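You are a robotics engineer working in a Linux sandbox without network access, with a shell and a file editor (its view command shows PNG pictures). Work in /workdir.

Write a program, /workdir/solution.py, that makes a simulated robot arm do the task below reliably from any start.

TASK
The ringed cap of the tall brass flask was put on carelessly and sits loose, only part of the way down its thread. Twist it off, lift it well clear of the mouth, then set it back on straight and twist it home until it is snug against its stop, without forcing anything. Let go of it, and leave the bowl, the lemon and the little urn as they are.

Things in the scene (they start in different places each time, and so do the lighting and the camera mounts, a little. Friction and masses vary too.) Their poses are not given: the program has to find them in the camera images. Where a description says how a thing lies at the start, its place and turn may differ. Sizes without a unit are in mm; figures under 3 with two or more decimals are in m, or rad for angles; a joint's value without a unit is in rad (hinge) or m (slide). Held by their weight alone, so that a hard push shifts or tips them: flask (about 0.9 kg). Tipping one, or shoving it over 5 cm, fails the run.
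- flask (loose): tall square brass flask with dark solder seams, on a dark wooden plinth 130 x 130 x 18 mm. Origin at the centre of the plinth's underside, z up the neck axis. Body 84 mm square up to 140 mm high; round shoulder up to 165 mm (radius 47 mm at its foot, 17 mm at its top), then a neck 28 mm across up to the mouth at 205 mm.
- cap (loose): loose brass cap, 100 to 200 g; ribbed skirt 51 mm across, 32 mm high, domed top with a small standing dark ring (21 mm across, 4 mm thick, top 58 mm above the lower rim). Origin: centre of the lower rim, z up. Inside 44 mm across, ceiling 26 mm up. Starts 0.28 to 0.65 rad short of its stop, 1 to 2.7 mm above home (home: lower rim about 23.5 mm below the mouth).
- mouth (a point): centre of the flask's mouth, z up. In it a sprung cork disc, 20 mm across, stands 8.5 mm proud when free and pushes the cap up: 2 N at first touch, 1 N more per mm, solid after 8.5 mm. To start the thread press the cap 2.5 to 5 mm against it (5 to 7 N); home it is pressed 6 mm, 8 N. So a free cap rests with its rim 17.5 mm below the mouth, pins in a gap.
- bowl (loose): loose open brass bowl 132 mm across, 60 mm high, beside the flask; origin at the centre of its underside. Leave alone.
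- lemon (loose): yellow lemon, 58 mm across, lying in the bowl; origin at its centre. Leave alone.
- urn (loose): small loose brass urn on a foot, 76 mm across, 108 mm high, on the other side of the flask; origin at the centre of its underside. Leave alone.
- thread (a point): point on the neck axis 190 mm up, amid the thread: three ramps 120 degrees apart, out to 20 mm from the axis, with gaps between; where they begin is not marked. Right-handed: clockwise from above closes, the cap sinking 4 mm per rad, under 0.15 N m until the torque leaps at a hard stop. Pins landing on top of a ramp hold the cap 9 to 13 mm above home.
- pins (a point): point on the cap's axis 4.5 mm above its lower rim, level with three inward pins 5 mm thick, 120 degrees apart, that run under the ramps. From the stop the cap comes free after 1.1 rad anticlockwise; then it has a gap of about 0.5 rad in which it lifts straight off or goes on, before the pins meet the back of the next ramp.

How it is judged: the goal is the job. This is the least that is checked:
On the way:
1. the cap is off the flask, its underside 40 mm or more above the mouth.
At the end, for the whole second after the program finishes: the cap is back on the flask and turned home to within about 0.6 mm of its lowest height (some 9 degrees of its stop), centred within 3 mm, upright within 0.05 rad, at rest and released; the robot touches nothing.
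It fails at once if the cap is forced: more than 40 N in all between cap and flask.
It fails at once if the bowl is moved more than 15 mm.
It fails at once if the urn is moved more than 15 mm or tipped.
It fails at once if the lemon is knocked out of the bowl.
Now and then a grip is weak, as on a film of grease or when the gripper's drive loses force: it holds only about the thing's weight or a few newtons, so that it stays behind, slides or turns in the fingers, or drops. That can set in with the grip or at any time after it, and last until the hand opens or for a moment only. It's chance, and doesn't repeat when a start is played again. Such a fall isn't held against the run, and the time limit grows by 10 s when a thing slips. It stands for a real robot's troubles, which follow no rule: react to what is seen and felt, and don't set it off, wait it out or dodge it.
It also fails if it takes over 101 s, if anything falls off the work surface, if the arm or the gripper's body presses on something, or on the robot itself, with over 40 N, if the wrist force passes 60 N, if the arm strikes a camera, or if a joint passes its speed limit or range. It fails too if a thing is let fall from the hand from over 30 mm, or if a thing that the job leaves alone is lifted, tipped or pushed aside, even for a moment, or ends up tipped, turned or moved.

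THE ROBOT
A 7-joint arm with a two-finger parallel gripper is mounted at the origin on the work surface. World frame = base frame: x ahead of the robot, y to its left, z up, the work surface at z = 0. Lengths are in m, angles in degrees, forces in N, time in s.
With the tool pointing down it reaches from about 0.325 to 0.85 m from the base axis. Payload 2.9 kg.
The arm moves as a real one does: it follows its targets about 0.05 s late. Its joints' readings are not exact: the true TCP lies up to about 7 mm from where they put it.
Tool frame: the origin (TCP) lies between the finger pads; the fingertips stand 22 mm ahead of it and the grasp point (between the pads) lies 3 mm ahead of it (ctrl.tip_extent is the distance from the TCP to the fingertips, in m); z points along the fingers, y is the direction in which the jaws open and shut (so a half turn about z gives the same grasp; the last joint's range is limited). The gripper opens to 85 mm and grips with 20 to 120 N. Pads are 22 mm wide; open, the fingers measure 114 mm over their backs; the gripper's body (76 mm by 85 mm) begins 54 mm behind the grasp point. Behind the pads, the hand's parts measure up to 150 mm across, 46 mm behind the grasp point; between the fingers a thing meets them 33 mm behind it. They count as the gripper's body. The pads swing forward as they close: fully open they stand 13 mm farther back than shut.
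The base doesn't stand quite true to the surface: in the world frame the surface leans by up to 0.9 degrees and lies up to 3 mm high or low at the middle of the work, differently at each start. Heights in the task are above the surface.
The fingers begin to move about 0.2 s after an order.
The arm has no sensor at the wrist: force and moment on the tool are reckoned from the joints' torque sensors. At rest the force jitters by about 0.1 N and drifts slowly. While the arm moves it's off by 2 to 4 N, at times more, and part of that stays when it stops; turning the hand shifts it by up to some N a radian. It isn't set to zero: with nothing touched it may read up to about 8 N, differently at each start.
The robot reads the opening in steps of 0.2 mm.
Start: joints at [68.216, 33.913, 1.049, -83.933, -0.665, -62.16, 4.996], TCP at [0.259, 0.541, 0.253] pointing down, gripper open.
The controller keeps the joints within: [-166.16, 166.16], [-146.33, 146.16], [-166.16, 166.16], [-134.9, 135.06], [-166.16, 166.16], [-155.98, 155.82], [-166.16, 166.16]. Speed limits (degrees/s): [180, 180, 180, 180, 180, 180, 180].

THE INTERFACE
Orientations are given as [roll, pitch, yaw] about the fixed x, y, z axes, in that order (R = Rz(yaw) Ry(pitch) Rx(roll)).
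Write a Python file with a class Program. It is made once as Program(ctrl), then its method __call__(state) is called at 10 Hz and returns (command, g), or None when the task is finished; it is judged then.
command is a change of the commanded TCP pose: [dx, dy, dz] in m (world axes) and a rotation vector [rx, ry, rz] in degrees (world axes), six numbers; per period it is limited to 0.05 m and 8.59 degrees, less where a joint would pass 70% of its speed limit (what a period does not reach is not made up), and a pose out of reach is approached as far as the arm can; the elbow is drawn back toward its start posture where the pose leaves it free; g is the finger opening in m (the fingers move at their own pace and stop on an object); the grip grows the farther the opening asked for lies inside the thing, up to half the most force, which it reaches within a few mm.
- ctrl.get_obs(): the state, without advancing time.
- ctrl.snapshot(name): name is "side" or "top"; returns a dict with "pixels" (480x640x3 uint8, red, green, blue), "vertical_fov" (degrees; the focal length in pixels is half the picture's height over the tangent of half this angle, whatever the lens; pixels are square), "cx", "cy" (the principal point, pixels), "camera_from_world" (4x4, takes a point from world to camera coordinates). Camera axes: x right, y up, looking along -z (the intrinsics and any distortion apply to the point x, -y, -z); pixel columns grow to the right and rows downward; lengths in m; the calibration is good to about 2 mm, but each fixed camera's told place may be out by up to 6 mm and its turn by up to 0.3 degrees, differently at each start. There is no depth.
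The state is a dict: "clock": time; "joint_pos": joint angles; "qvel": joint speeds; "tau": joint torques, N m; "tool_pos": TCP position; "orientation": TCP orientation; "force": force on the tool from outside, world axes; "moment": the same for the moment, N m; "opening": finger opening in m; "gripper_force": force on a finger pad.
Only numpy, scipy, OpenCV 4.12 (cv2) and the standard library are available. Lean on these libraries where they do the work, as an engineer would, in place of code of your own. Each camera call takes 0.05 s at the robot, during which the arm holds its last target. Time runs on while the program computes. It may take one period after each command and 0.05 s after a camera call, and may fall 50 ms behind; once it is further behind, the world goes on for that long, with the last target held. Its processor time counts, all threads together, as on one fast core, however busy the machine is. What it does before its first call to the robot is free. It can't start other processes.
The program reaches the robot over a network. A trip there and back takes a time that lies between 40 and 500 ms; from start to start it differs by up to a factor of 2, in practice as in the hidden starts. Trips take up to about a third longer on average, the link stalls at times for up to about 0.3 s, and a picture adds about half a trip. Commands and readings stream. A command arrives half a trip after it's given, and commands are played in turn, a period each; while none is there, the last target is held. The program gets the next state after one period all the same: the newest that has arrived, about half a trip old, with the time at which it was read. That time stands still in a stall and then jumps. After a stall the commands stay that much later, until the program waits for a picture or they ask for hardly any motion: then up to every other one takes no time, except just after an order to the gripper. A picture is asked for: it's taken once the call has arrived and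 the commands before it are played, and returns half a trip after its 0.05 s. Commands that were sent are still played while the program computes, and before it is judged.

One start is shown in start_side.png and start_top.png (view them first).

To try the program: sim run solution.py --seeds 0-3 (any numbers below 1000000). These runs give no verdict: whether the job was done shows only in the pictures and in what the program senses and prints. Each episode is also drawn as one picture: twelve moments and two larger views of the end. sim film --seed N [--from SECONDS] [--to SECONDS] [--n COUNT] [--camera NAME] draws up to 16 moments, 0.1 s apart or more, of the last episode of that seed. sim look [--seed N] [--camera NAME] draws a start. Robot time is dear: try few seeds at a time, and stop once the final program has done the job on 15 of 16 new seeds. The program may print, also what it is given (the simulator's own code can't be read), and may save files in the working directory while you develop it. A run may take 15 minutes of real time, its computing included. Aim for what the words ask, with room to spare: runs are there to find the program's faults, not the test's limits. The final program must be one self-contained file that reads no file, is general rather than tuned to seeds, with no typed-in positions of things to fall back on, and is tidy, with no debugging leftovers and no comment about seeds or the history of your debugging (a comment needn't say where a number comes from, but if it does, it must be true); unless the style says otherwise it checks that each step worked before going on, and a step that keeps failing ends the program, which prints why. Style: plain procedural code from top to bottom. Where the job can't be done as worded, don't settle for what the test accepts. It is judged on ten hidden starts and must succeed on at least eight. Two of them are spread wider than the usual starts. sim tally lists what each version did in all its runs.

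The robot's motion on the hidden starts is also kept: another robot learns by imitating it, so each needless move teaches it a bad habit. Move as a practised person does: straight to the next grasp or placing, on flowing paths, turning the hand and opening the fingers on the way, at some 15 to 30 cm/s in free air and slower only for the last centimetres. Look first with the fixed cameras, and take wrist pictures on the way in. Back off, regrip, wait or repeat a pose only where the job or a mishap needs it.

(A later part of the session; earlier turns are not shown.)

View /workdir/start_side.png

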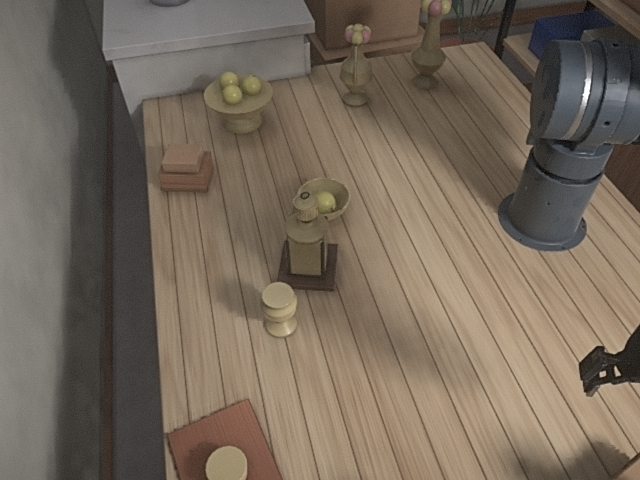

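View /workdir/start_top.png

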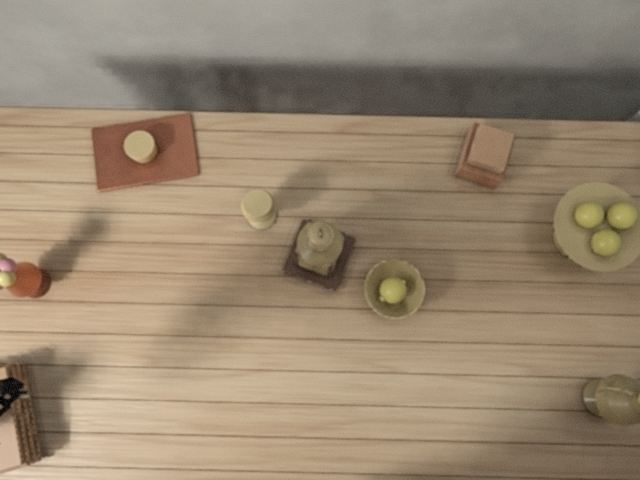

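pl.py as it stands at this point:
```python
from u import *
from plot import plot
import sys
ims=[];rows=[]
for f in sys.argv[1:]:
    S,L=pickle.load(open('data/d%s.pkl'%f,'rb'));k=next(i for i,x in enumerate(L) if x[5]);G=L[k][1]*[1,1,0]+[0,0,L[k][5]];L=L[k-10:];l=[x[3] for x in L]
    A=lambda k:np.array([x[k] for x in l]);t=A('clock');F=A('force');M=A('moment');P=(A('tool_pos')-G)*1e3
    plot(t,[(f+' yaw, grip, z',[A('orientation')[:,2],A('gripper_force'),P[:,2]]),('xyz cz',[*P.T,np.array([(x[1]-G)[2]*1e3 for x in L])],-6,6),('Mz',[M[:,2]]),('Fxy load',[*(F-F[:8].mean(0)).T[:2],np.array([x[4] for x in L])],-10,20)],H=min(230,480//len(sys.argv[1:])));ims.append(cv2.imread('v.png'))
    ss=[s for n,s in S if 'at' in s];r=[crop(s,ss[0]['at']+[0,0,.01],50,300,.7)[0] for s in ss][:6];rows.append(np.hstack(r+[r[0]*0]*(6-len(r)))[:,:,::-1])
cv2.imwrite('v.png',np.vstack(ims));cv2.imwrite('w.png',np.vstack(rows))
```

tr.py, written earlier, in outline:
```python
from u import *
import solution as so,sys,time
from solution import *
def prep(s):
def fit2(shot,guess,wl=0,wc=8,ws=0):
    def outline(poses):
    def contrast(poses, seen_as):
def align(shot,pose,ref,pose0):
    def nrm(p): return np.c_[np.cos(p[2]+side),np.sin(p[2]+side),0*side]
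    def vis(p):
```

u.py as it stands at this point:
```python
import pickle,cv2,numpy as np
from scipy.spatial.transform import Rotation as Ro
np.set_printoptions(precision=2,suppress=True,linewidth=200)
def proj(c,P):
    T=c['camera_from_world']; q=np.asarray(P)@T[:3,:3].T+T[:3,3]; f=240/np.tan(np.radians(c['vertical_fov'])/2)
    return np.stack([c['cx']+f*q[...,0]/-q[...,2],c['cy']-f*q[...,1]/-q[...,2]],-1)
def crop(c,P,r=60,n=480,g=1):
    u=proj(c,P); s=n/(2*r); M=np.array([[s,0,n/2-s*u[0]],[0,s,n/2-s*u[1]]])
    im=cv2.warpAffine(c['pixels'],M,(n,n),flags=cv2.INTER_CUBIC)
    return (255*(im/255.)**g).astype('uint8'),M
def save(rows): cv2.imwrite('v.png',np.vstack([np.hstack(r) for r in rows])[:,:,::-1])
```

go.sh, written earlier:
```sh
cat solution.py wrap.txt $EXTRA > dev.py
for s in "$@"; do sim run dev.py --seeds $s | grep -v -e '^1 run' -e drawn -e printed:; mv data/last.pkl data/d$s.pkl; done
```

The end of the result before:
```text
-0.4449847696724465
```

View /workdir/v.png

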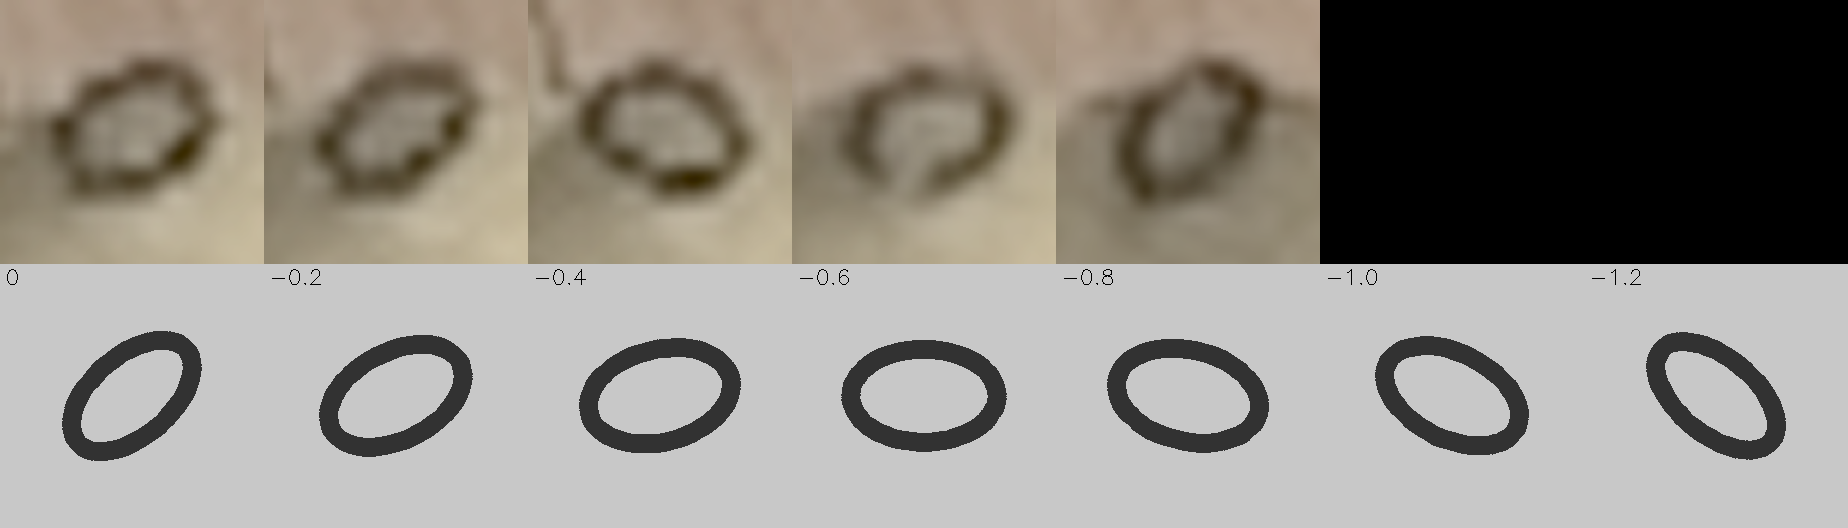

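```bash
cd /workdir && bash go.sh 73 74 75 76 77
```

```text
seed 73: ran (27.5 s, 0.38 s of it while the program computed)
  peaks (forces smoothed over 0.04 s; joint_speed as a share of its limit): {'wrist_N': 11.02, 'joint_speed': 0.18}
    t10.7 flask [-0.2 -0.1 -0.2] turn 1.05->1.05 seen 1.05 match 0.94 [ 0.1 -0.1  0.2]
    t12.6 flask [-0.3  0.1 -0.1] turn 0.93->0.93 seen 0.93 match 0.90 [ 0.3 -0.1  1.8]
      centring [-0.8  0.4]
    t23.9 stop? flask [-4.6  1.1 -4. ] -0.38
    t26.0 flask [-4.2  1.8 -5.3] turn -0.38->-0.36 seen -0.36 match 0.95 [ 0.8 -0.3 -1.2]
    The cap is home.
    END t25.5 peak load 10.9
seed 74: ran (27.89 s, 0.33 s of it while the program computed)
  peaks (forces smoothed over 0.04 s; joint_speed as a share of its limit): {'wrist_N': 10.23, 'joint_speed': 0.18}
    t9.9 flask [ 0.8 -0.6 -0.4] turn 1.05->1.06 seen 1.06 match 0.89 [-0.1  0.  -0.1]
    t11.7 flask [ 0.8 -0.5 -0.3] turn 0.93->0.93 seen 0.93 match 0.95 [-1.   0.3  1.8]
      centring [ 0.5 -0.2]
    t24.7 stop? flask [ 2.5 -1.7 -5.5] -0.62
    t26.4 flask [ 3.  -1.5 -6.9] turn -0.62->-0.59 seen -0.59 match 0.88 [ 0.2 -0.1 -2.6]
    The cap is home.
    END t26.2 peak load 10.5
seed 75: ran (29.8 s, 0.31 s of it while the program computed)
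  peaks (forces smoothed over 0.04 s; joint_speed as a share of its limit): {'wrist_N': 9.77, 'joint_speed': 0.17}
    t10.6 flask [-0.1  0.3  0.1] turn 1.05->1.05 seen 1.05 match 0.96 [ 0.5 -0.1  2.1]
    t12.4 flask [ 1.7 -0.4  0.8] turn 0.93->0.92 seen 0.92 match 0.94 [-1.   0.2 -7.1]
      centring [ 0.4 -0.4]
    t24.3 stop? flask [ 1.7 -0.3  0.7] -0.58
    t25.1 stop? flask [ 1.5 -0.3  0.5] -0.64
    t25.8 stop? flask [-0.4  0.5 -1.2] -0.69
    t26.5 stop? flask [ 0.1  1.6 -4.3] -0.7
    t28.4 flask [ 0.2  2.4 -5.1] turn -0.70->-0.68 seen -0.68 match 0.88 [-0.3  0.1 -2.7]
    The cap is home.
    END t28.1 peak load 11.8
seed 76: ran (37.99 s, 0.37 s of it while the program computed)
  peaks (forces smoothed over 0.04 s; joint_speed as a share of its limit): {'wrist_N': 9.63, 'joint_speed': 0.21}
    t8.9 flask [-1.1  0.7 -0.2] turn 1.05->1.05 seen 1.05 match 0.90 [ 0.7 -0.2 -0.6]
    t10.7 flask [-1.1  0.7 -0.2] turn 0.93->0.67 seen 0.67 match 0.92 [ 0.2 -0.1 -0.3]
      centring [-0.8  0. ]
    Taking the cap again: the fingers slide down the cap.
    t20.3 flask [-1.4  1.   0. ] turn 0.72->0.72 seen 0.72 match 0.93 [-0.   0.   3.8]
    t24.9 stop? flask [-5. -4. -1.] 0.54
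    t29.4 stop? flask [-6.6  1.  -2.1] -0.32
    t30.0 stop? flask [-6.9  1.4 -2.4] -0.38
    t31.1 stop? flask [-7.6  1.9 -2.1] -0.51
    t32.9 stop? flask [-7.8  3.  -2.2] -0.73
    t33.6 stop? flask [-7.8  4.  -2.7] -0.79
    t34.9 stop? flask [-7.6  6.  -9.7] -0.83
    t36.5 flask [ -7.7   7.8 -11.1] turn -0.83->-0.80 seen -0.80 match 0.94 [ 1.2 -0.4 -3.2]
    The cap is home.
    END t36.2 peak load 11.1
seed 77: ran (26.53 s, 0.27 s of it while the program computed)
  peaks (forces smoothed over 0.04 s; joint_speed as a share of its limit): {'wrist_N': 10.18, 'joint_speed': 0.17}
    t10.2 flask [ 0.   0.8 -0.2] turn 1.05->1.05 seen 1.05 match 0.94 [ 0.8 -0.2  1.4]
    t12.1 flask [-0.1 -0.3 -0.2] turn 0.93->0.93 seen 0.93 match 0.96 [ 0.4 -0.1 -0.7]
      centring [-1.3 -1. ]
    t23.1 stop? flask [-2.6  0.9 -3.3] -0.35
    t25.0 flask [-1.4  1.7 -3.8] turn -0.35->-0.34 seen -0.34 match 0.87 [ 0.  -0.  -0.4]
    The cap is home.
    END t24.6 peak load 11.3
```

```bash
cd /workdir && bash go.sh 78 79 80 81; python3 pl.py 73 75 76 78
```

View /workdir/v.png

```text
seed 78: ran (28.35 s, 0.26 s of it while the program computed)
  peaks (forces smoothed over 0.04 s; joint_speed as a share of its limit): {'wrist_N': 10.59, 'joint_speed': 0.17}
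    t10.4 flask [0. 0. 0.] turn 1.05->1.05 seen 1.05 match 0.98 [ 1.2 -0.5 -0.9]
    t12.3 flask [ 0.1 -0.1 -0. ] turn 0.93->0.93 seen 0.93 match 0.95 [ 0.5 -0.2  1. ]
      centring [-1.1 -0. ]
    t23.5 stop? flask [-2.2 -0.9 -0.1] -0.4
    t24.8 stop? flask [-1.6 -0.1 -5.7] -0.43
    t26.9 flask [-1.1  1.1 -6.9] turn -0.43->-0.41 seen -0.41 match 0.96 [ 0.  -0.  -1.6]
    The cap is home.
    END t26.3 peak load 11.5
seed 79: ran (28.27 s, 0.38 s of it while the program computed)
  peaks (forces smoothed over 0.04 s; joint_speed as a share of its limit): {'wrist_N': 10.22, 'joint_speed': 0.18}
    t10.3 flask [ 0.3  0.1 -0.2] turn 1.05->1.05 seen 1.05 match 0.95 [-0.4  0.2 -0.8]
    t12.3 flask [ 0.8  0.5 -0.1] turn 0.93->0.93 seen 0.93 match 0.95 [-1.1  0.4  0.6]
      centring [0.6 0.2]
    t23.1 stop? flask [-0.3  0.4 -0.5] -0.36
    t23.9 stop? flask [-0.6  0.5 -0.4] -0.43
    t24.7 stop? flask [-0.3  1.1 -2.4] -0.46
    t26.8 flask [ 0.3  2.6 -4.1] turn -0.46->-0.43 seen -0.43 match 0.76 [-0.3  0.1 -1.7]
    The cap is home.
    END t26.3 peak load 11.5
seed 80: ran (30.29 s, 0.44 s of it while the program computed)
  peaks (forces smoothed over 0.04 s; joint_speed as a share of its limit): {'wrist_N': 15.72, 'joint_speed': 0.17}
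    t10.6 flask [-0.4  1.4 10.8] turn 1.05->0.86 seen 0.86 match 0.92 [ 0.9 -0.2  0.6]
    t12.4 flask [ 0.5  1.5 12. ] turn 0.64->0.62 seen 0.62 match 0.97 [-1.1  0.3  1.6]
      centring [0.6 0.2]
    t25.6 stop? flask [-2.2  1.7 11.8] -0.73
    t26.9 stop? flask [-2.6  3.   8. ] -0.82
    t28.8 flask [-2.7  3.4  7.3] turn -0.82->-0.81 seen -0.81 match 0.91 [-0.3  0.1 -2. ]
    The cap is home.
    END t28.4 peak load 18.3
seed 81: ran (26.53 s, 0.39 s of it while the program computed)
  peaks (forces smoothed over 0.04 s; joint_speed as a share of its limit): {'wrist_N': 10.08, 'joint_speed': 0.18}
    t10.3 flask [-0.3  0.9 -0. ] turn 1.05->1.05 seen 1.05 match 0.91 [ 0.8 -0.2  1. ]
    t12.1 flask [-0.9  2.3 -0.8] turn 0.93->0.94 seen 0.94 match 0.90 [ 0.9 -0.2  1.9]
      centring [-1.1  1.5]
    t23.2 stop? flask [-3.3  3.9 -6.6] -0.33
    t25.1 flask [-2.5  5.1 -8. ] turn -0.33->-0.31 seen -0.31 match 0.83 [ 0.6 -0.2 -0.4]
    The cap is home.
    END t24.8 peak load 11.2
```

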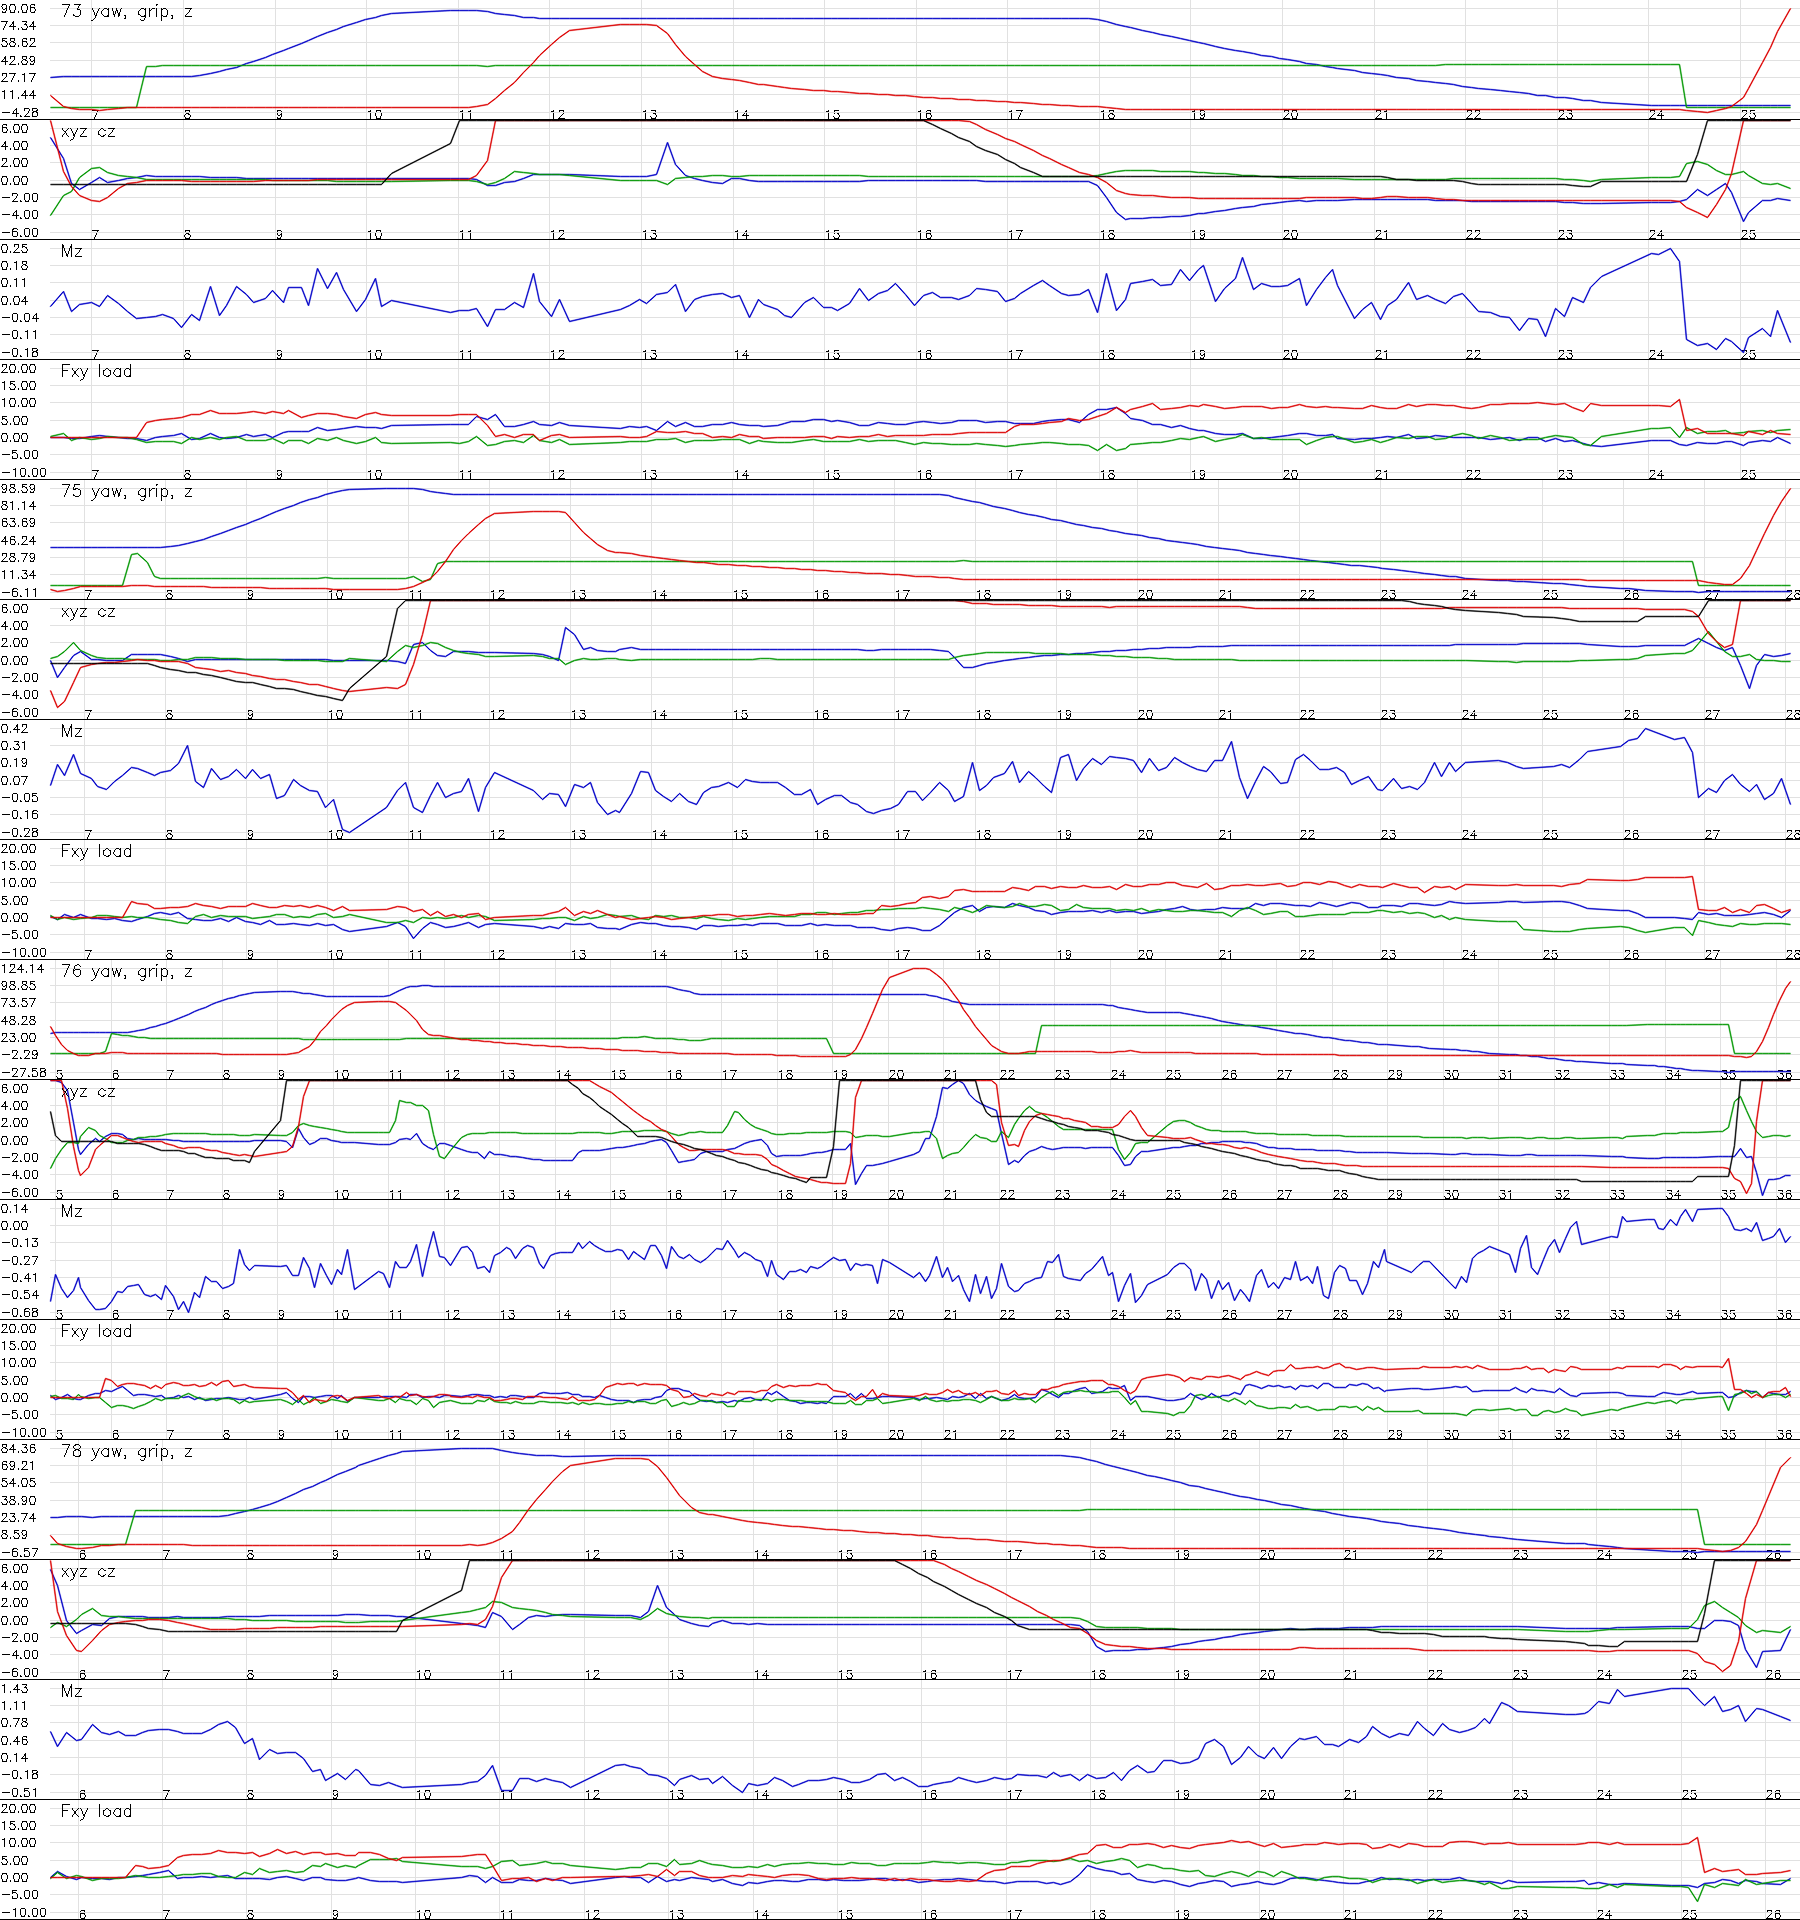

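```bash
cd /workdir && cat > cr.py <<'E'
from tr import *
rows=[]
for f in (35,80,76,73):
    S,L=pickle.load(open('data/d%s.pkl'%f,'rb'));fl=so.find_flask([prep(S[0][1]),prep(S[1][1])])
    m,y,_=find_ring([prep(S[2][1]),prep(S[3][1])],fl.ring,5);o=[round(wrap(y-fl.ring_yaw,np.pi),2)]
    r=[crop(S[k][1],fl.ring,10,220,.7)[0] for k in(0,2,1,3)]
    for s,z in zip([s for n,s in S if 'at' in s][:2]+[S[-1][1]],(0,.074,-.002)):
        s=prep(s);p=fit_plinth(s,fl.plinth)-fl.first_plinth;P=fl.side_ring+p*LEVEL+z*UP
        o.append(round(wrap(find_ring([s],P,4)[1]-fl.ring_yaw-p[2],np.pi),2));r.append(crop(s,P,10,220,.7)[0])
    print(f,o);rows.append(r)
save(rows)
E
python3 cr.py; cp v.png c.png; python3 pl.py 80
```

View /workdir/c.png

View /workdir/v.png

```text
35 [np.float64(-0.0), np.float64(0.92), np.float64(0.71), np.float64(-0.55)]
80 [np.float64(0.0), np.float64(1.0), np.float64(0.63), np.float64(-0.51)]
76 [np.float64(0.0), np.float64(0.94), np.float64(0.67), np.float64(-0.7)]
73 [np.float64(-0.01), np.float64(0.93), np.float64(0.8), np.float64(-0.38)]
```

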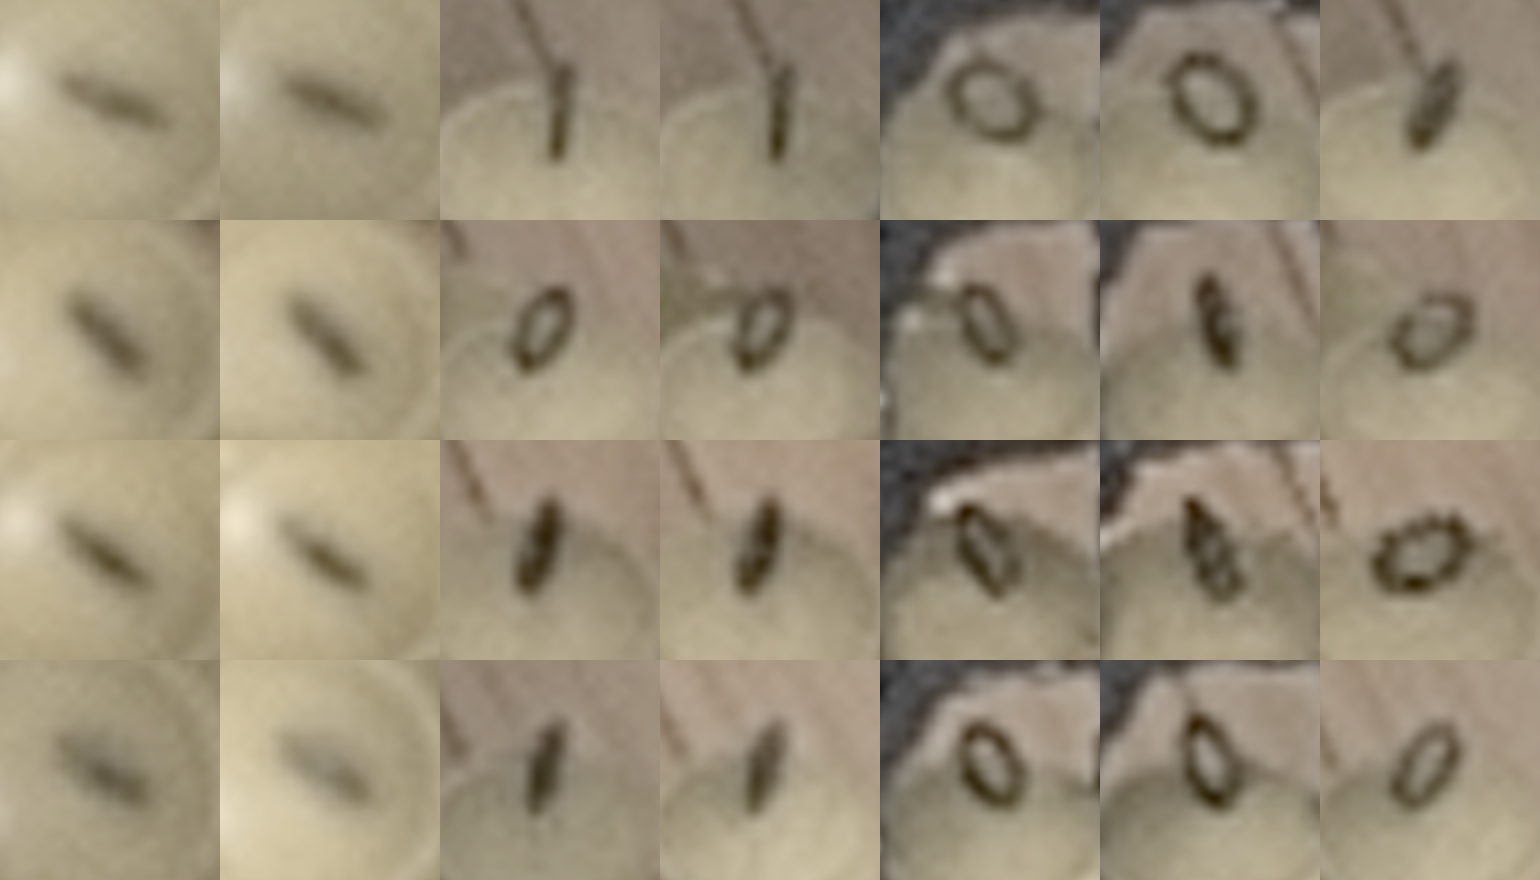

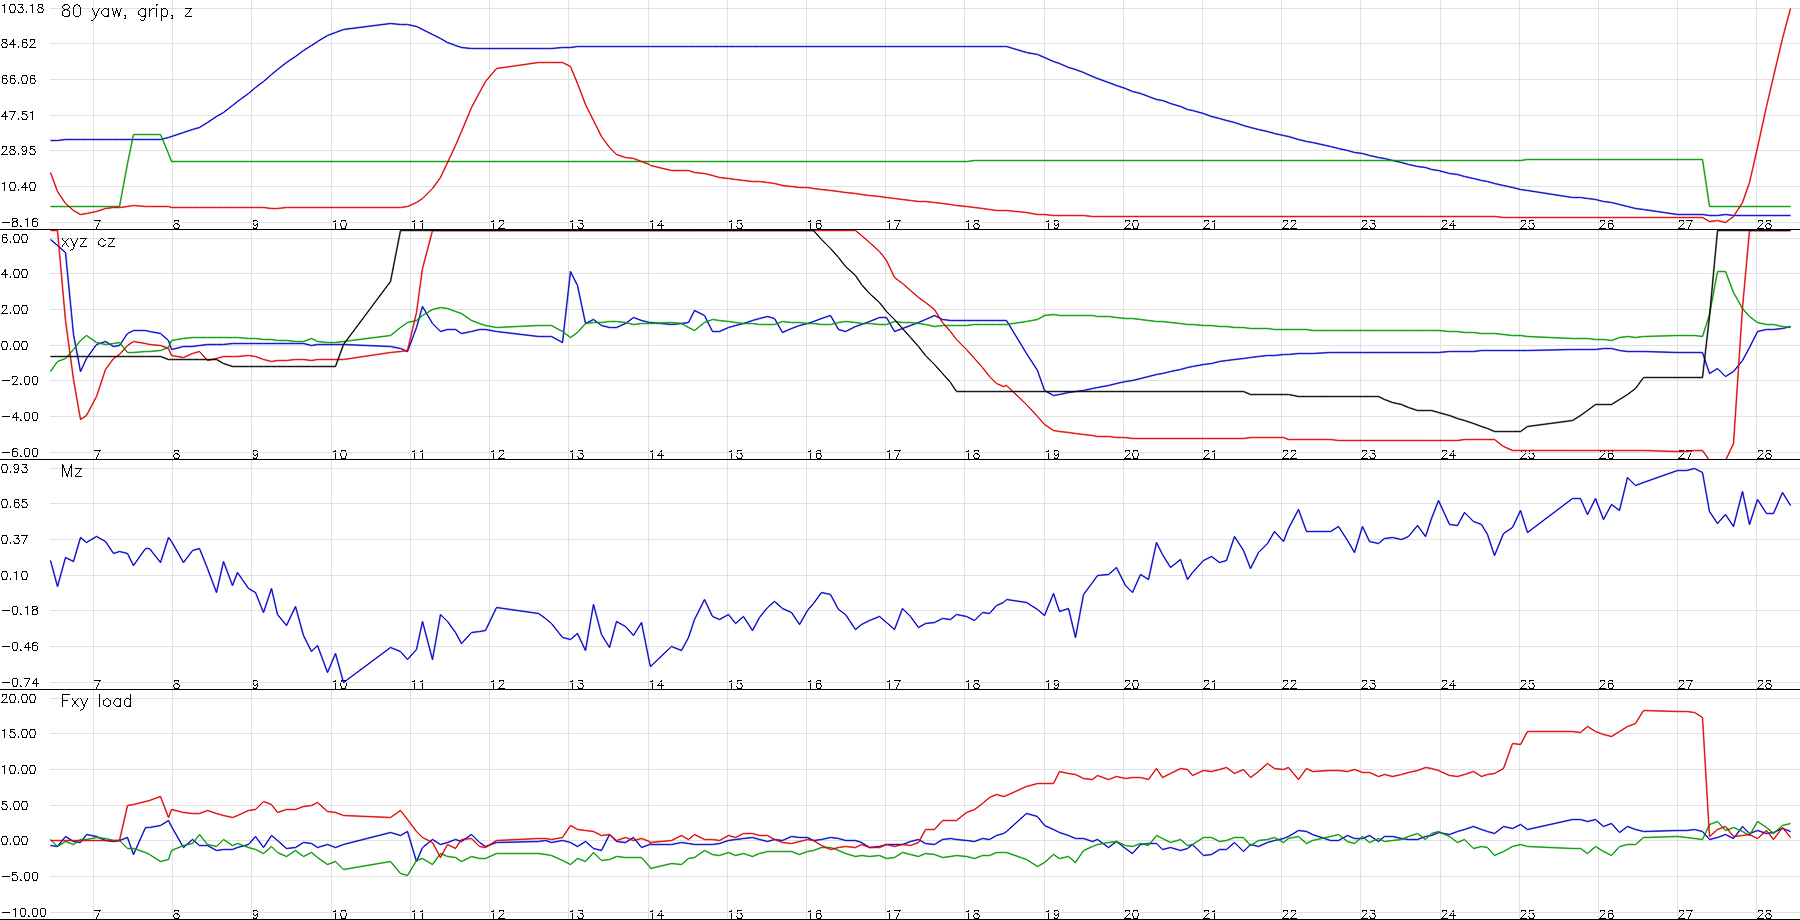

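```bash
cd /workdir && md5sum solution.py && sim run solution.py --seeds 82-85; sim tally | tail -30; python3 -m pyflakes solution.py 2>&1 | head
```

```text
2e6cb78d5e8e1af6b36e98dbad1dde0b  solution.py
seed 82: ran (26.33 s, 0.39 s of it while the program computed)
  peaks (forces smoothed over 0.04 s; joint_speed as a share of its limit): {'wrist_N': 9.89, 'joint_speed': 0.17}
  printed:
    The cap is home.
seed 83: ran (27.33 s, 0.4 s of it while the program computed)
  peaks (forces smoothed over 0.04 s; joint_speed as a share of its limit): {'wrist_N': 10.79, 'joint_speed': 0.18}
  printed:
    The cap is home.
seed 84: ran (27.24 s, 0.37 s of it while the program computed)
  peaks (forces smoothed over 0.04 s; joint_speed as a share of its limit): {'wrist_N': 10.35, 'joint_speed': 0.17}
  printed:
    The cap is home.
seed 85: ran (27.95 s, 0.45 s of it while the program computed)
  peaks (forces smoothed over 0.04 s; joint_speed as a share of its limit): {'wrist_N': 10.99, 'joint_speed': 0.18}
  printed:
    The cap is home.
seed 82 drawn, picture: /workdir/pics/film_82_82.png
seed 83 drawn, picture: /workdir/pics/film_82_83.png
seed 84 drawn, picture: /workdir/pics/film_82_84.png
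seed 85 drawn, picture: /workdir/pics/film_82_85.png
4 run
versions 1-16: 30 runs
version 17, dev.py: 2 runs, on seeds 13,16; peak wrist force 24 N, highest fall 46 mm, largest shift of a thing to be left alone 0 mm
version 18, dev.py: 4 runs, on seeds 20-23; peak wrist force 11 N, highest fall 0 mm, largest shift of a thing to be left alone 0 mm
version 19, dev.py: 1 runs, on seeds 17; peak wrist force 15 N, highest fall 41 mm, largest shift of a thing to be left alone 0 mm
version 20, dev.py: 8 runs, on seeds 30-37; peak wrist force 15 N, highest fall 2 mm, largest shift of a thing to be left alone 0 mm
version 21, dev.py: 1 runs, on seeds 37; peak wrist force 9 N, highest fall 0 mm, largest shift of a thing to be left alone 0 mm
version 22, dev.py: 1 runs, on seeds 33; peak wrist force 10 N, highest fall 0 mm, largest shift of a thing to be left alone 0 mm
version 23, dev.py: 1 runs, on seeds 37; peak wrist force 15 N, highest fall 0 mm, largest shift of a thing to be left alone 0 mm
version 24, dev.py: 5 runs, on seeds 40-43; peak wrist force 15 N, highest fall 0 mm, largest shift of a thing to be left alone 0 mm
version 25, dev.py: 8 runs, on seeds 50-57; peak wrist force 11 N, highest fall 0 mm, largest shift of a thing to be left alone 0 mm
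version 26, dev.py: 4 runs, on seeds 60-63; peak wrist force 13 N, highest fall 0 mm, largest shift of a thing to be left alone 0 mm
version 27, dev.py: 13 runs, on seeds 63,70-81; peak wrist force 16 N, highest fall 0 mm, largest shift of a thing to be left alone 0 mm
version 28, solution.py as it stands: 4 runs, on seeds 82-85; peak wrist force 11 N, highest fall 0 mm, largest shift of a thing to be left alone 0 mm
```

View /workdir/pics/film_82_83.png

```bash
cd /workdir && python3 - <<'E'
from u import *
r=[]
for f in range(70,82):
    S,L=pickle.load(open('data/d%s.pkl'%f,'rb'));ss=[s for n,s in S if 'at' in s]
    r+=[crop(s,ss[0]['at']+[0,0,.01],45,225,.7)[0] for s in (ss[1],ss[-1])]
save([r[:8],r[8:16],r[16:]])
a=[cv2.imread('pics/film_82_%d.png'%k) for k in(82,84,85)];h=a[0].shape[0];print(a[0].shape)
cv2.imwrite('w.png',np.vstack([cv2.resize(x,None,fx=.55,fy=.55,interpolation=cv2.INTER_AREA) for x in a]))
E
sed -n 1,62p solution.py; grep -n -i -e seed -e debug solution.py
```

View /workdir/v.png

View /workdir/w.png

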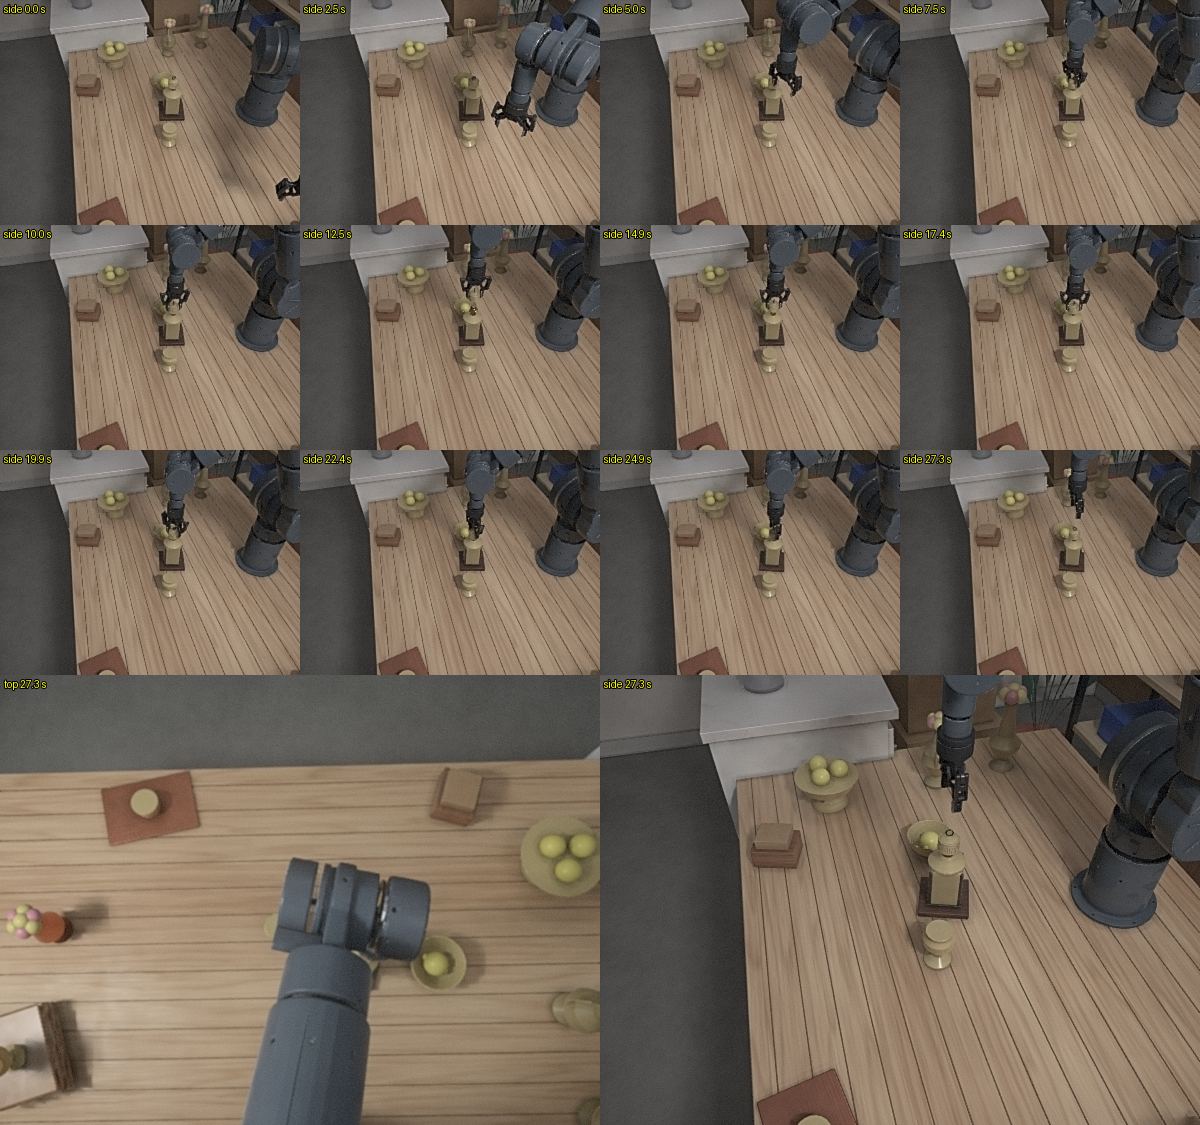

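```text
(1125, 1200, 3)
"""Twist the cap off the brass flask, lift it clear, put it back and twist it home.

The cap is located by its dark ring and the flask by its dark plinth. The hand is
located in the same two cameras, so that camera and arm errors cancel. While it
turns, the cap is kept pressed on the cork: that takes the pins off the ramps and
keeps the light flask on the table. Side pictures check each stage, and after a
slip the cap is let go, looked at and taken again.

Units are m, rad and N. "turn" is the cap's angle on the flask, anticlockwise from
where it was found; "rise" is its height above where it was found.
"""
from types import SimpleNamespace

import cv2
import numpy as np
from scipy.optimize import least_squares, minimize
from scipy.spatial.transform import Rotation

UP = np.array([0.0, 0.0, 1.0])
LEVEL = np.array([1.0, 1.0, 0.0])
NO_TILT = np.zeros(3)
PERIOD = 0.1

# The robot.
START_TCP = np.array([0.259, 0.541, 0.253])
START_YAW = np.radians(64.45)
BASE_TURN = np.radians(0.4)   # true arm against its readings, measured with the cameras
OPEN, GRIP = 0.085, 0.0493    # finger openings; GRIP squeezes the skirt with about 40 N

# The flask and its cap.
PLINTH_HALF, PLINTH_HEIGHT = 0.065, 0.018
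RING_HEIGHT = 0.231           # ring centre above the table at the start
RING_RADII = 0.0082, 0.0074   # of its centre line, level and upright, as pictured
RING_ABOVE_PIVOT = 0.044      # a cap that falls askew leans about the thread's level
RING_ABOVE_TCP = 0.0155       # the pads then cover the upper half of the skirt
CAP_WEIGHT = 1.5
PITCH = 0.004                 # m per rad
STOP_NEAR, STOP_FAR = -0.28, -0.65    # the stop lies between these turns
TURN_OPEN = 1.05              # frees the pins from any start, with 0.23 rad to spare
TURN_GAP = 0.93               # after that, this is clear of both ends of the gap
RISE_FREE = 0.0042            # a free cap resting on the cork
RISE_SEATED = 0.0065          # a cap any higher has its pins on top of the ramps
RISE_CLEAR = 0.074            # rim 52 mm above the mouth

# Handling.
PRESS_DEPTH = 0.0005          # how far the pins are held below the ramps
RISE_ENTRY = 0.0005           # closing starts here; the arm sags some 2 mm as it begins to turn
LOAD_LOW, LOAD_HIGH = 3.5, 15.0       # band for the flask's push on the held cap
LOAD_HOME = 9.0               # a little more than the cork pushes with at the stop
LOAD_SNAG = -6.5              # less than this on the way up, and the flask is coming too
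LOAD_JAM = 7.0                # more than this on the way down, and the cap has caught
LEAP = 0.10                   # N m above the torque's trend that marks the stop
NUDGE = 0.04                  # the flask turning this far shows that the pins met an end
AIM_INWARD = 0.0007           # on average the cap comes down this far outward of the neck
SEARCH_STEP = 0.0022          # sideways, between tries at a cap that jams
MAX_GRIPS = 6


class Failure(Exception):
    """The job can't go on."""
```

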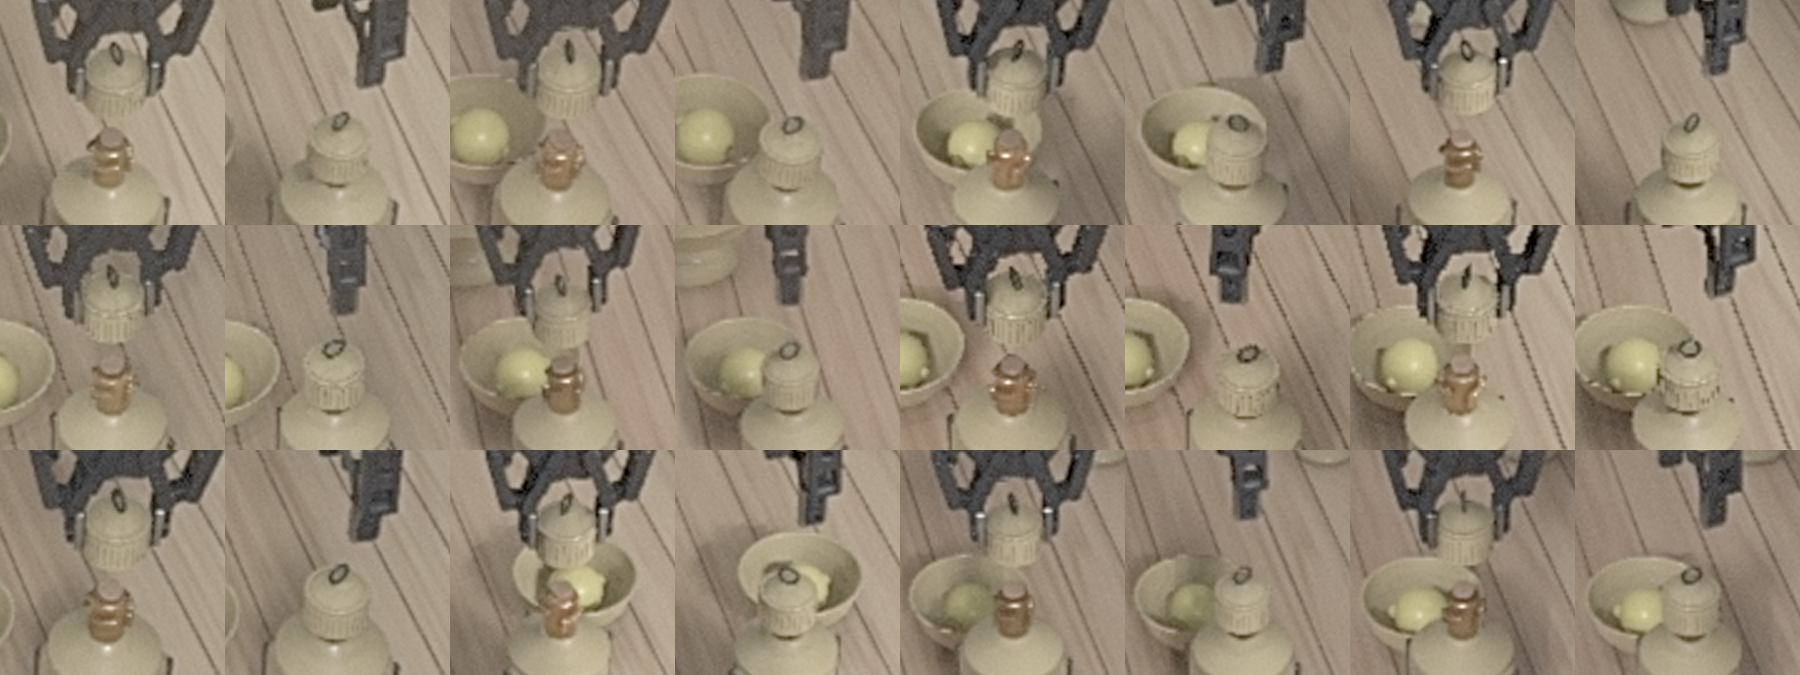

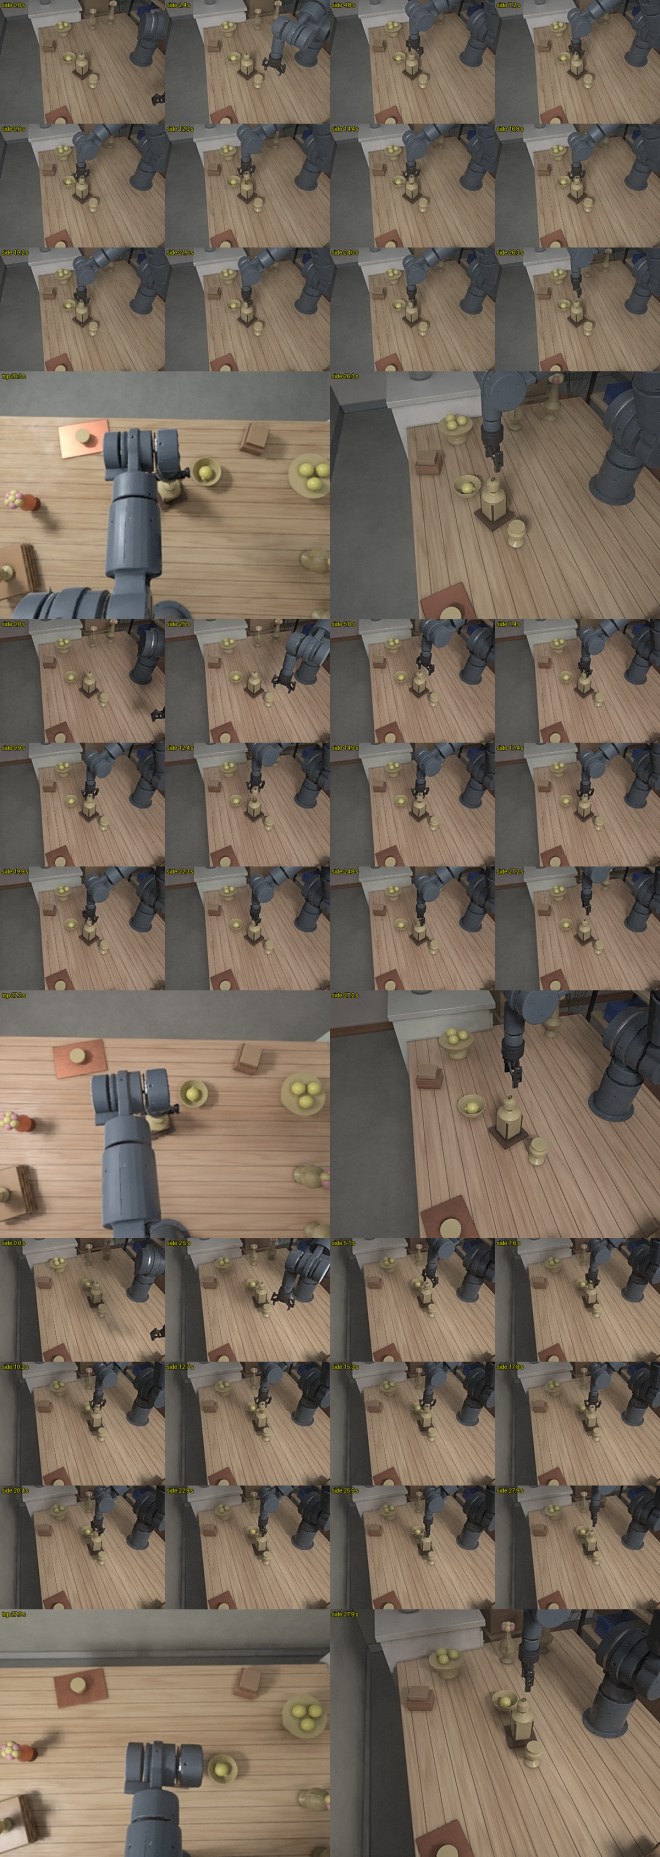

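```bash
cd /workdir && cp solution.py /tmp/t.py && sed -i 's/skirt with about 40 N/skirt with some 25 to 45 N/' solution.py && python3 -c "
import ast;print(ast.dump(ast.parse(open('solution.py').read()))==ast.dump(ast.parse(open('/tmp/t.py').read())))"; diff /tmp/t.py solution.py
```

```text
True
28c28
< OPEN, GRIP = 0.085, 0.0493    # finger openings; GRIP squeezes the skirt with about 40 N
---
> OPEN, GRIP = 0.085, 0.0493    # finger openings; GRIP squeezes the skirt with some 25 to 45 N
```

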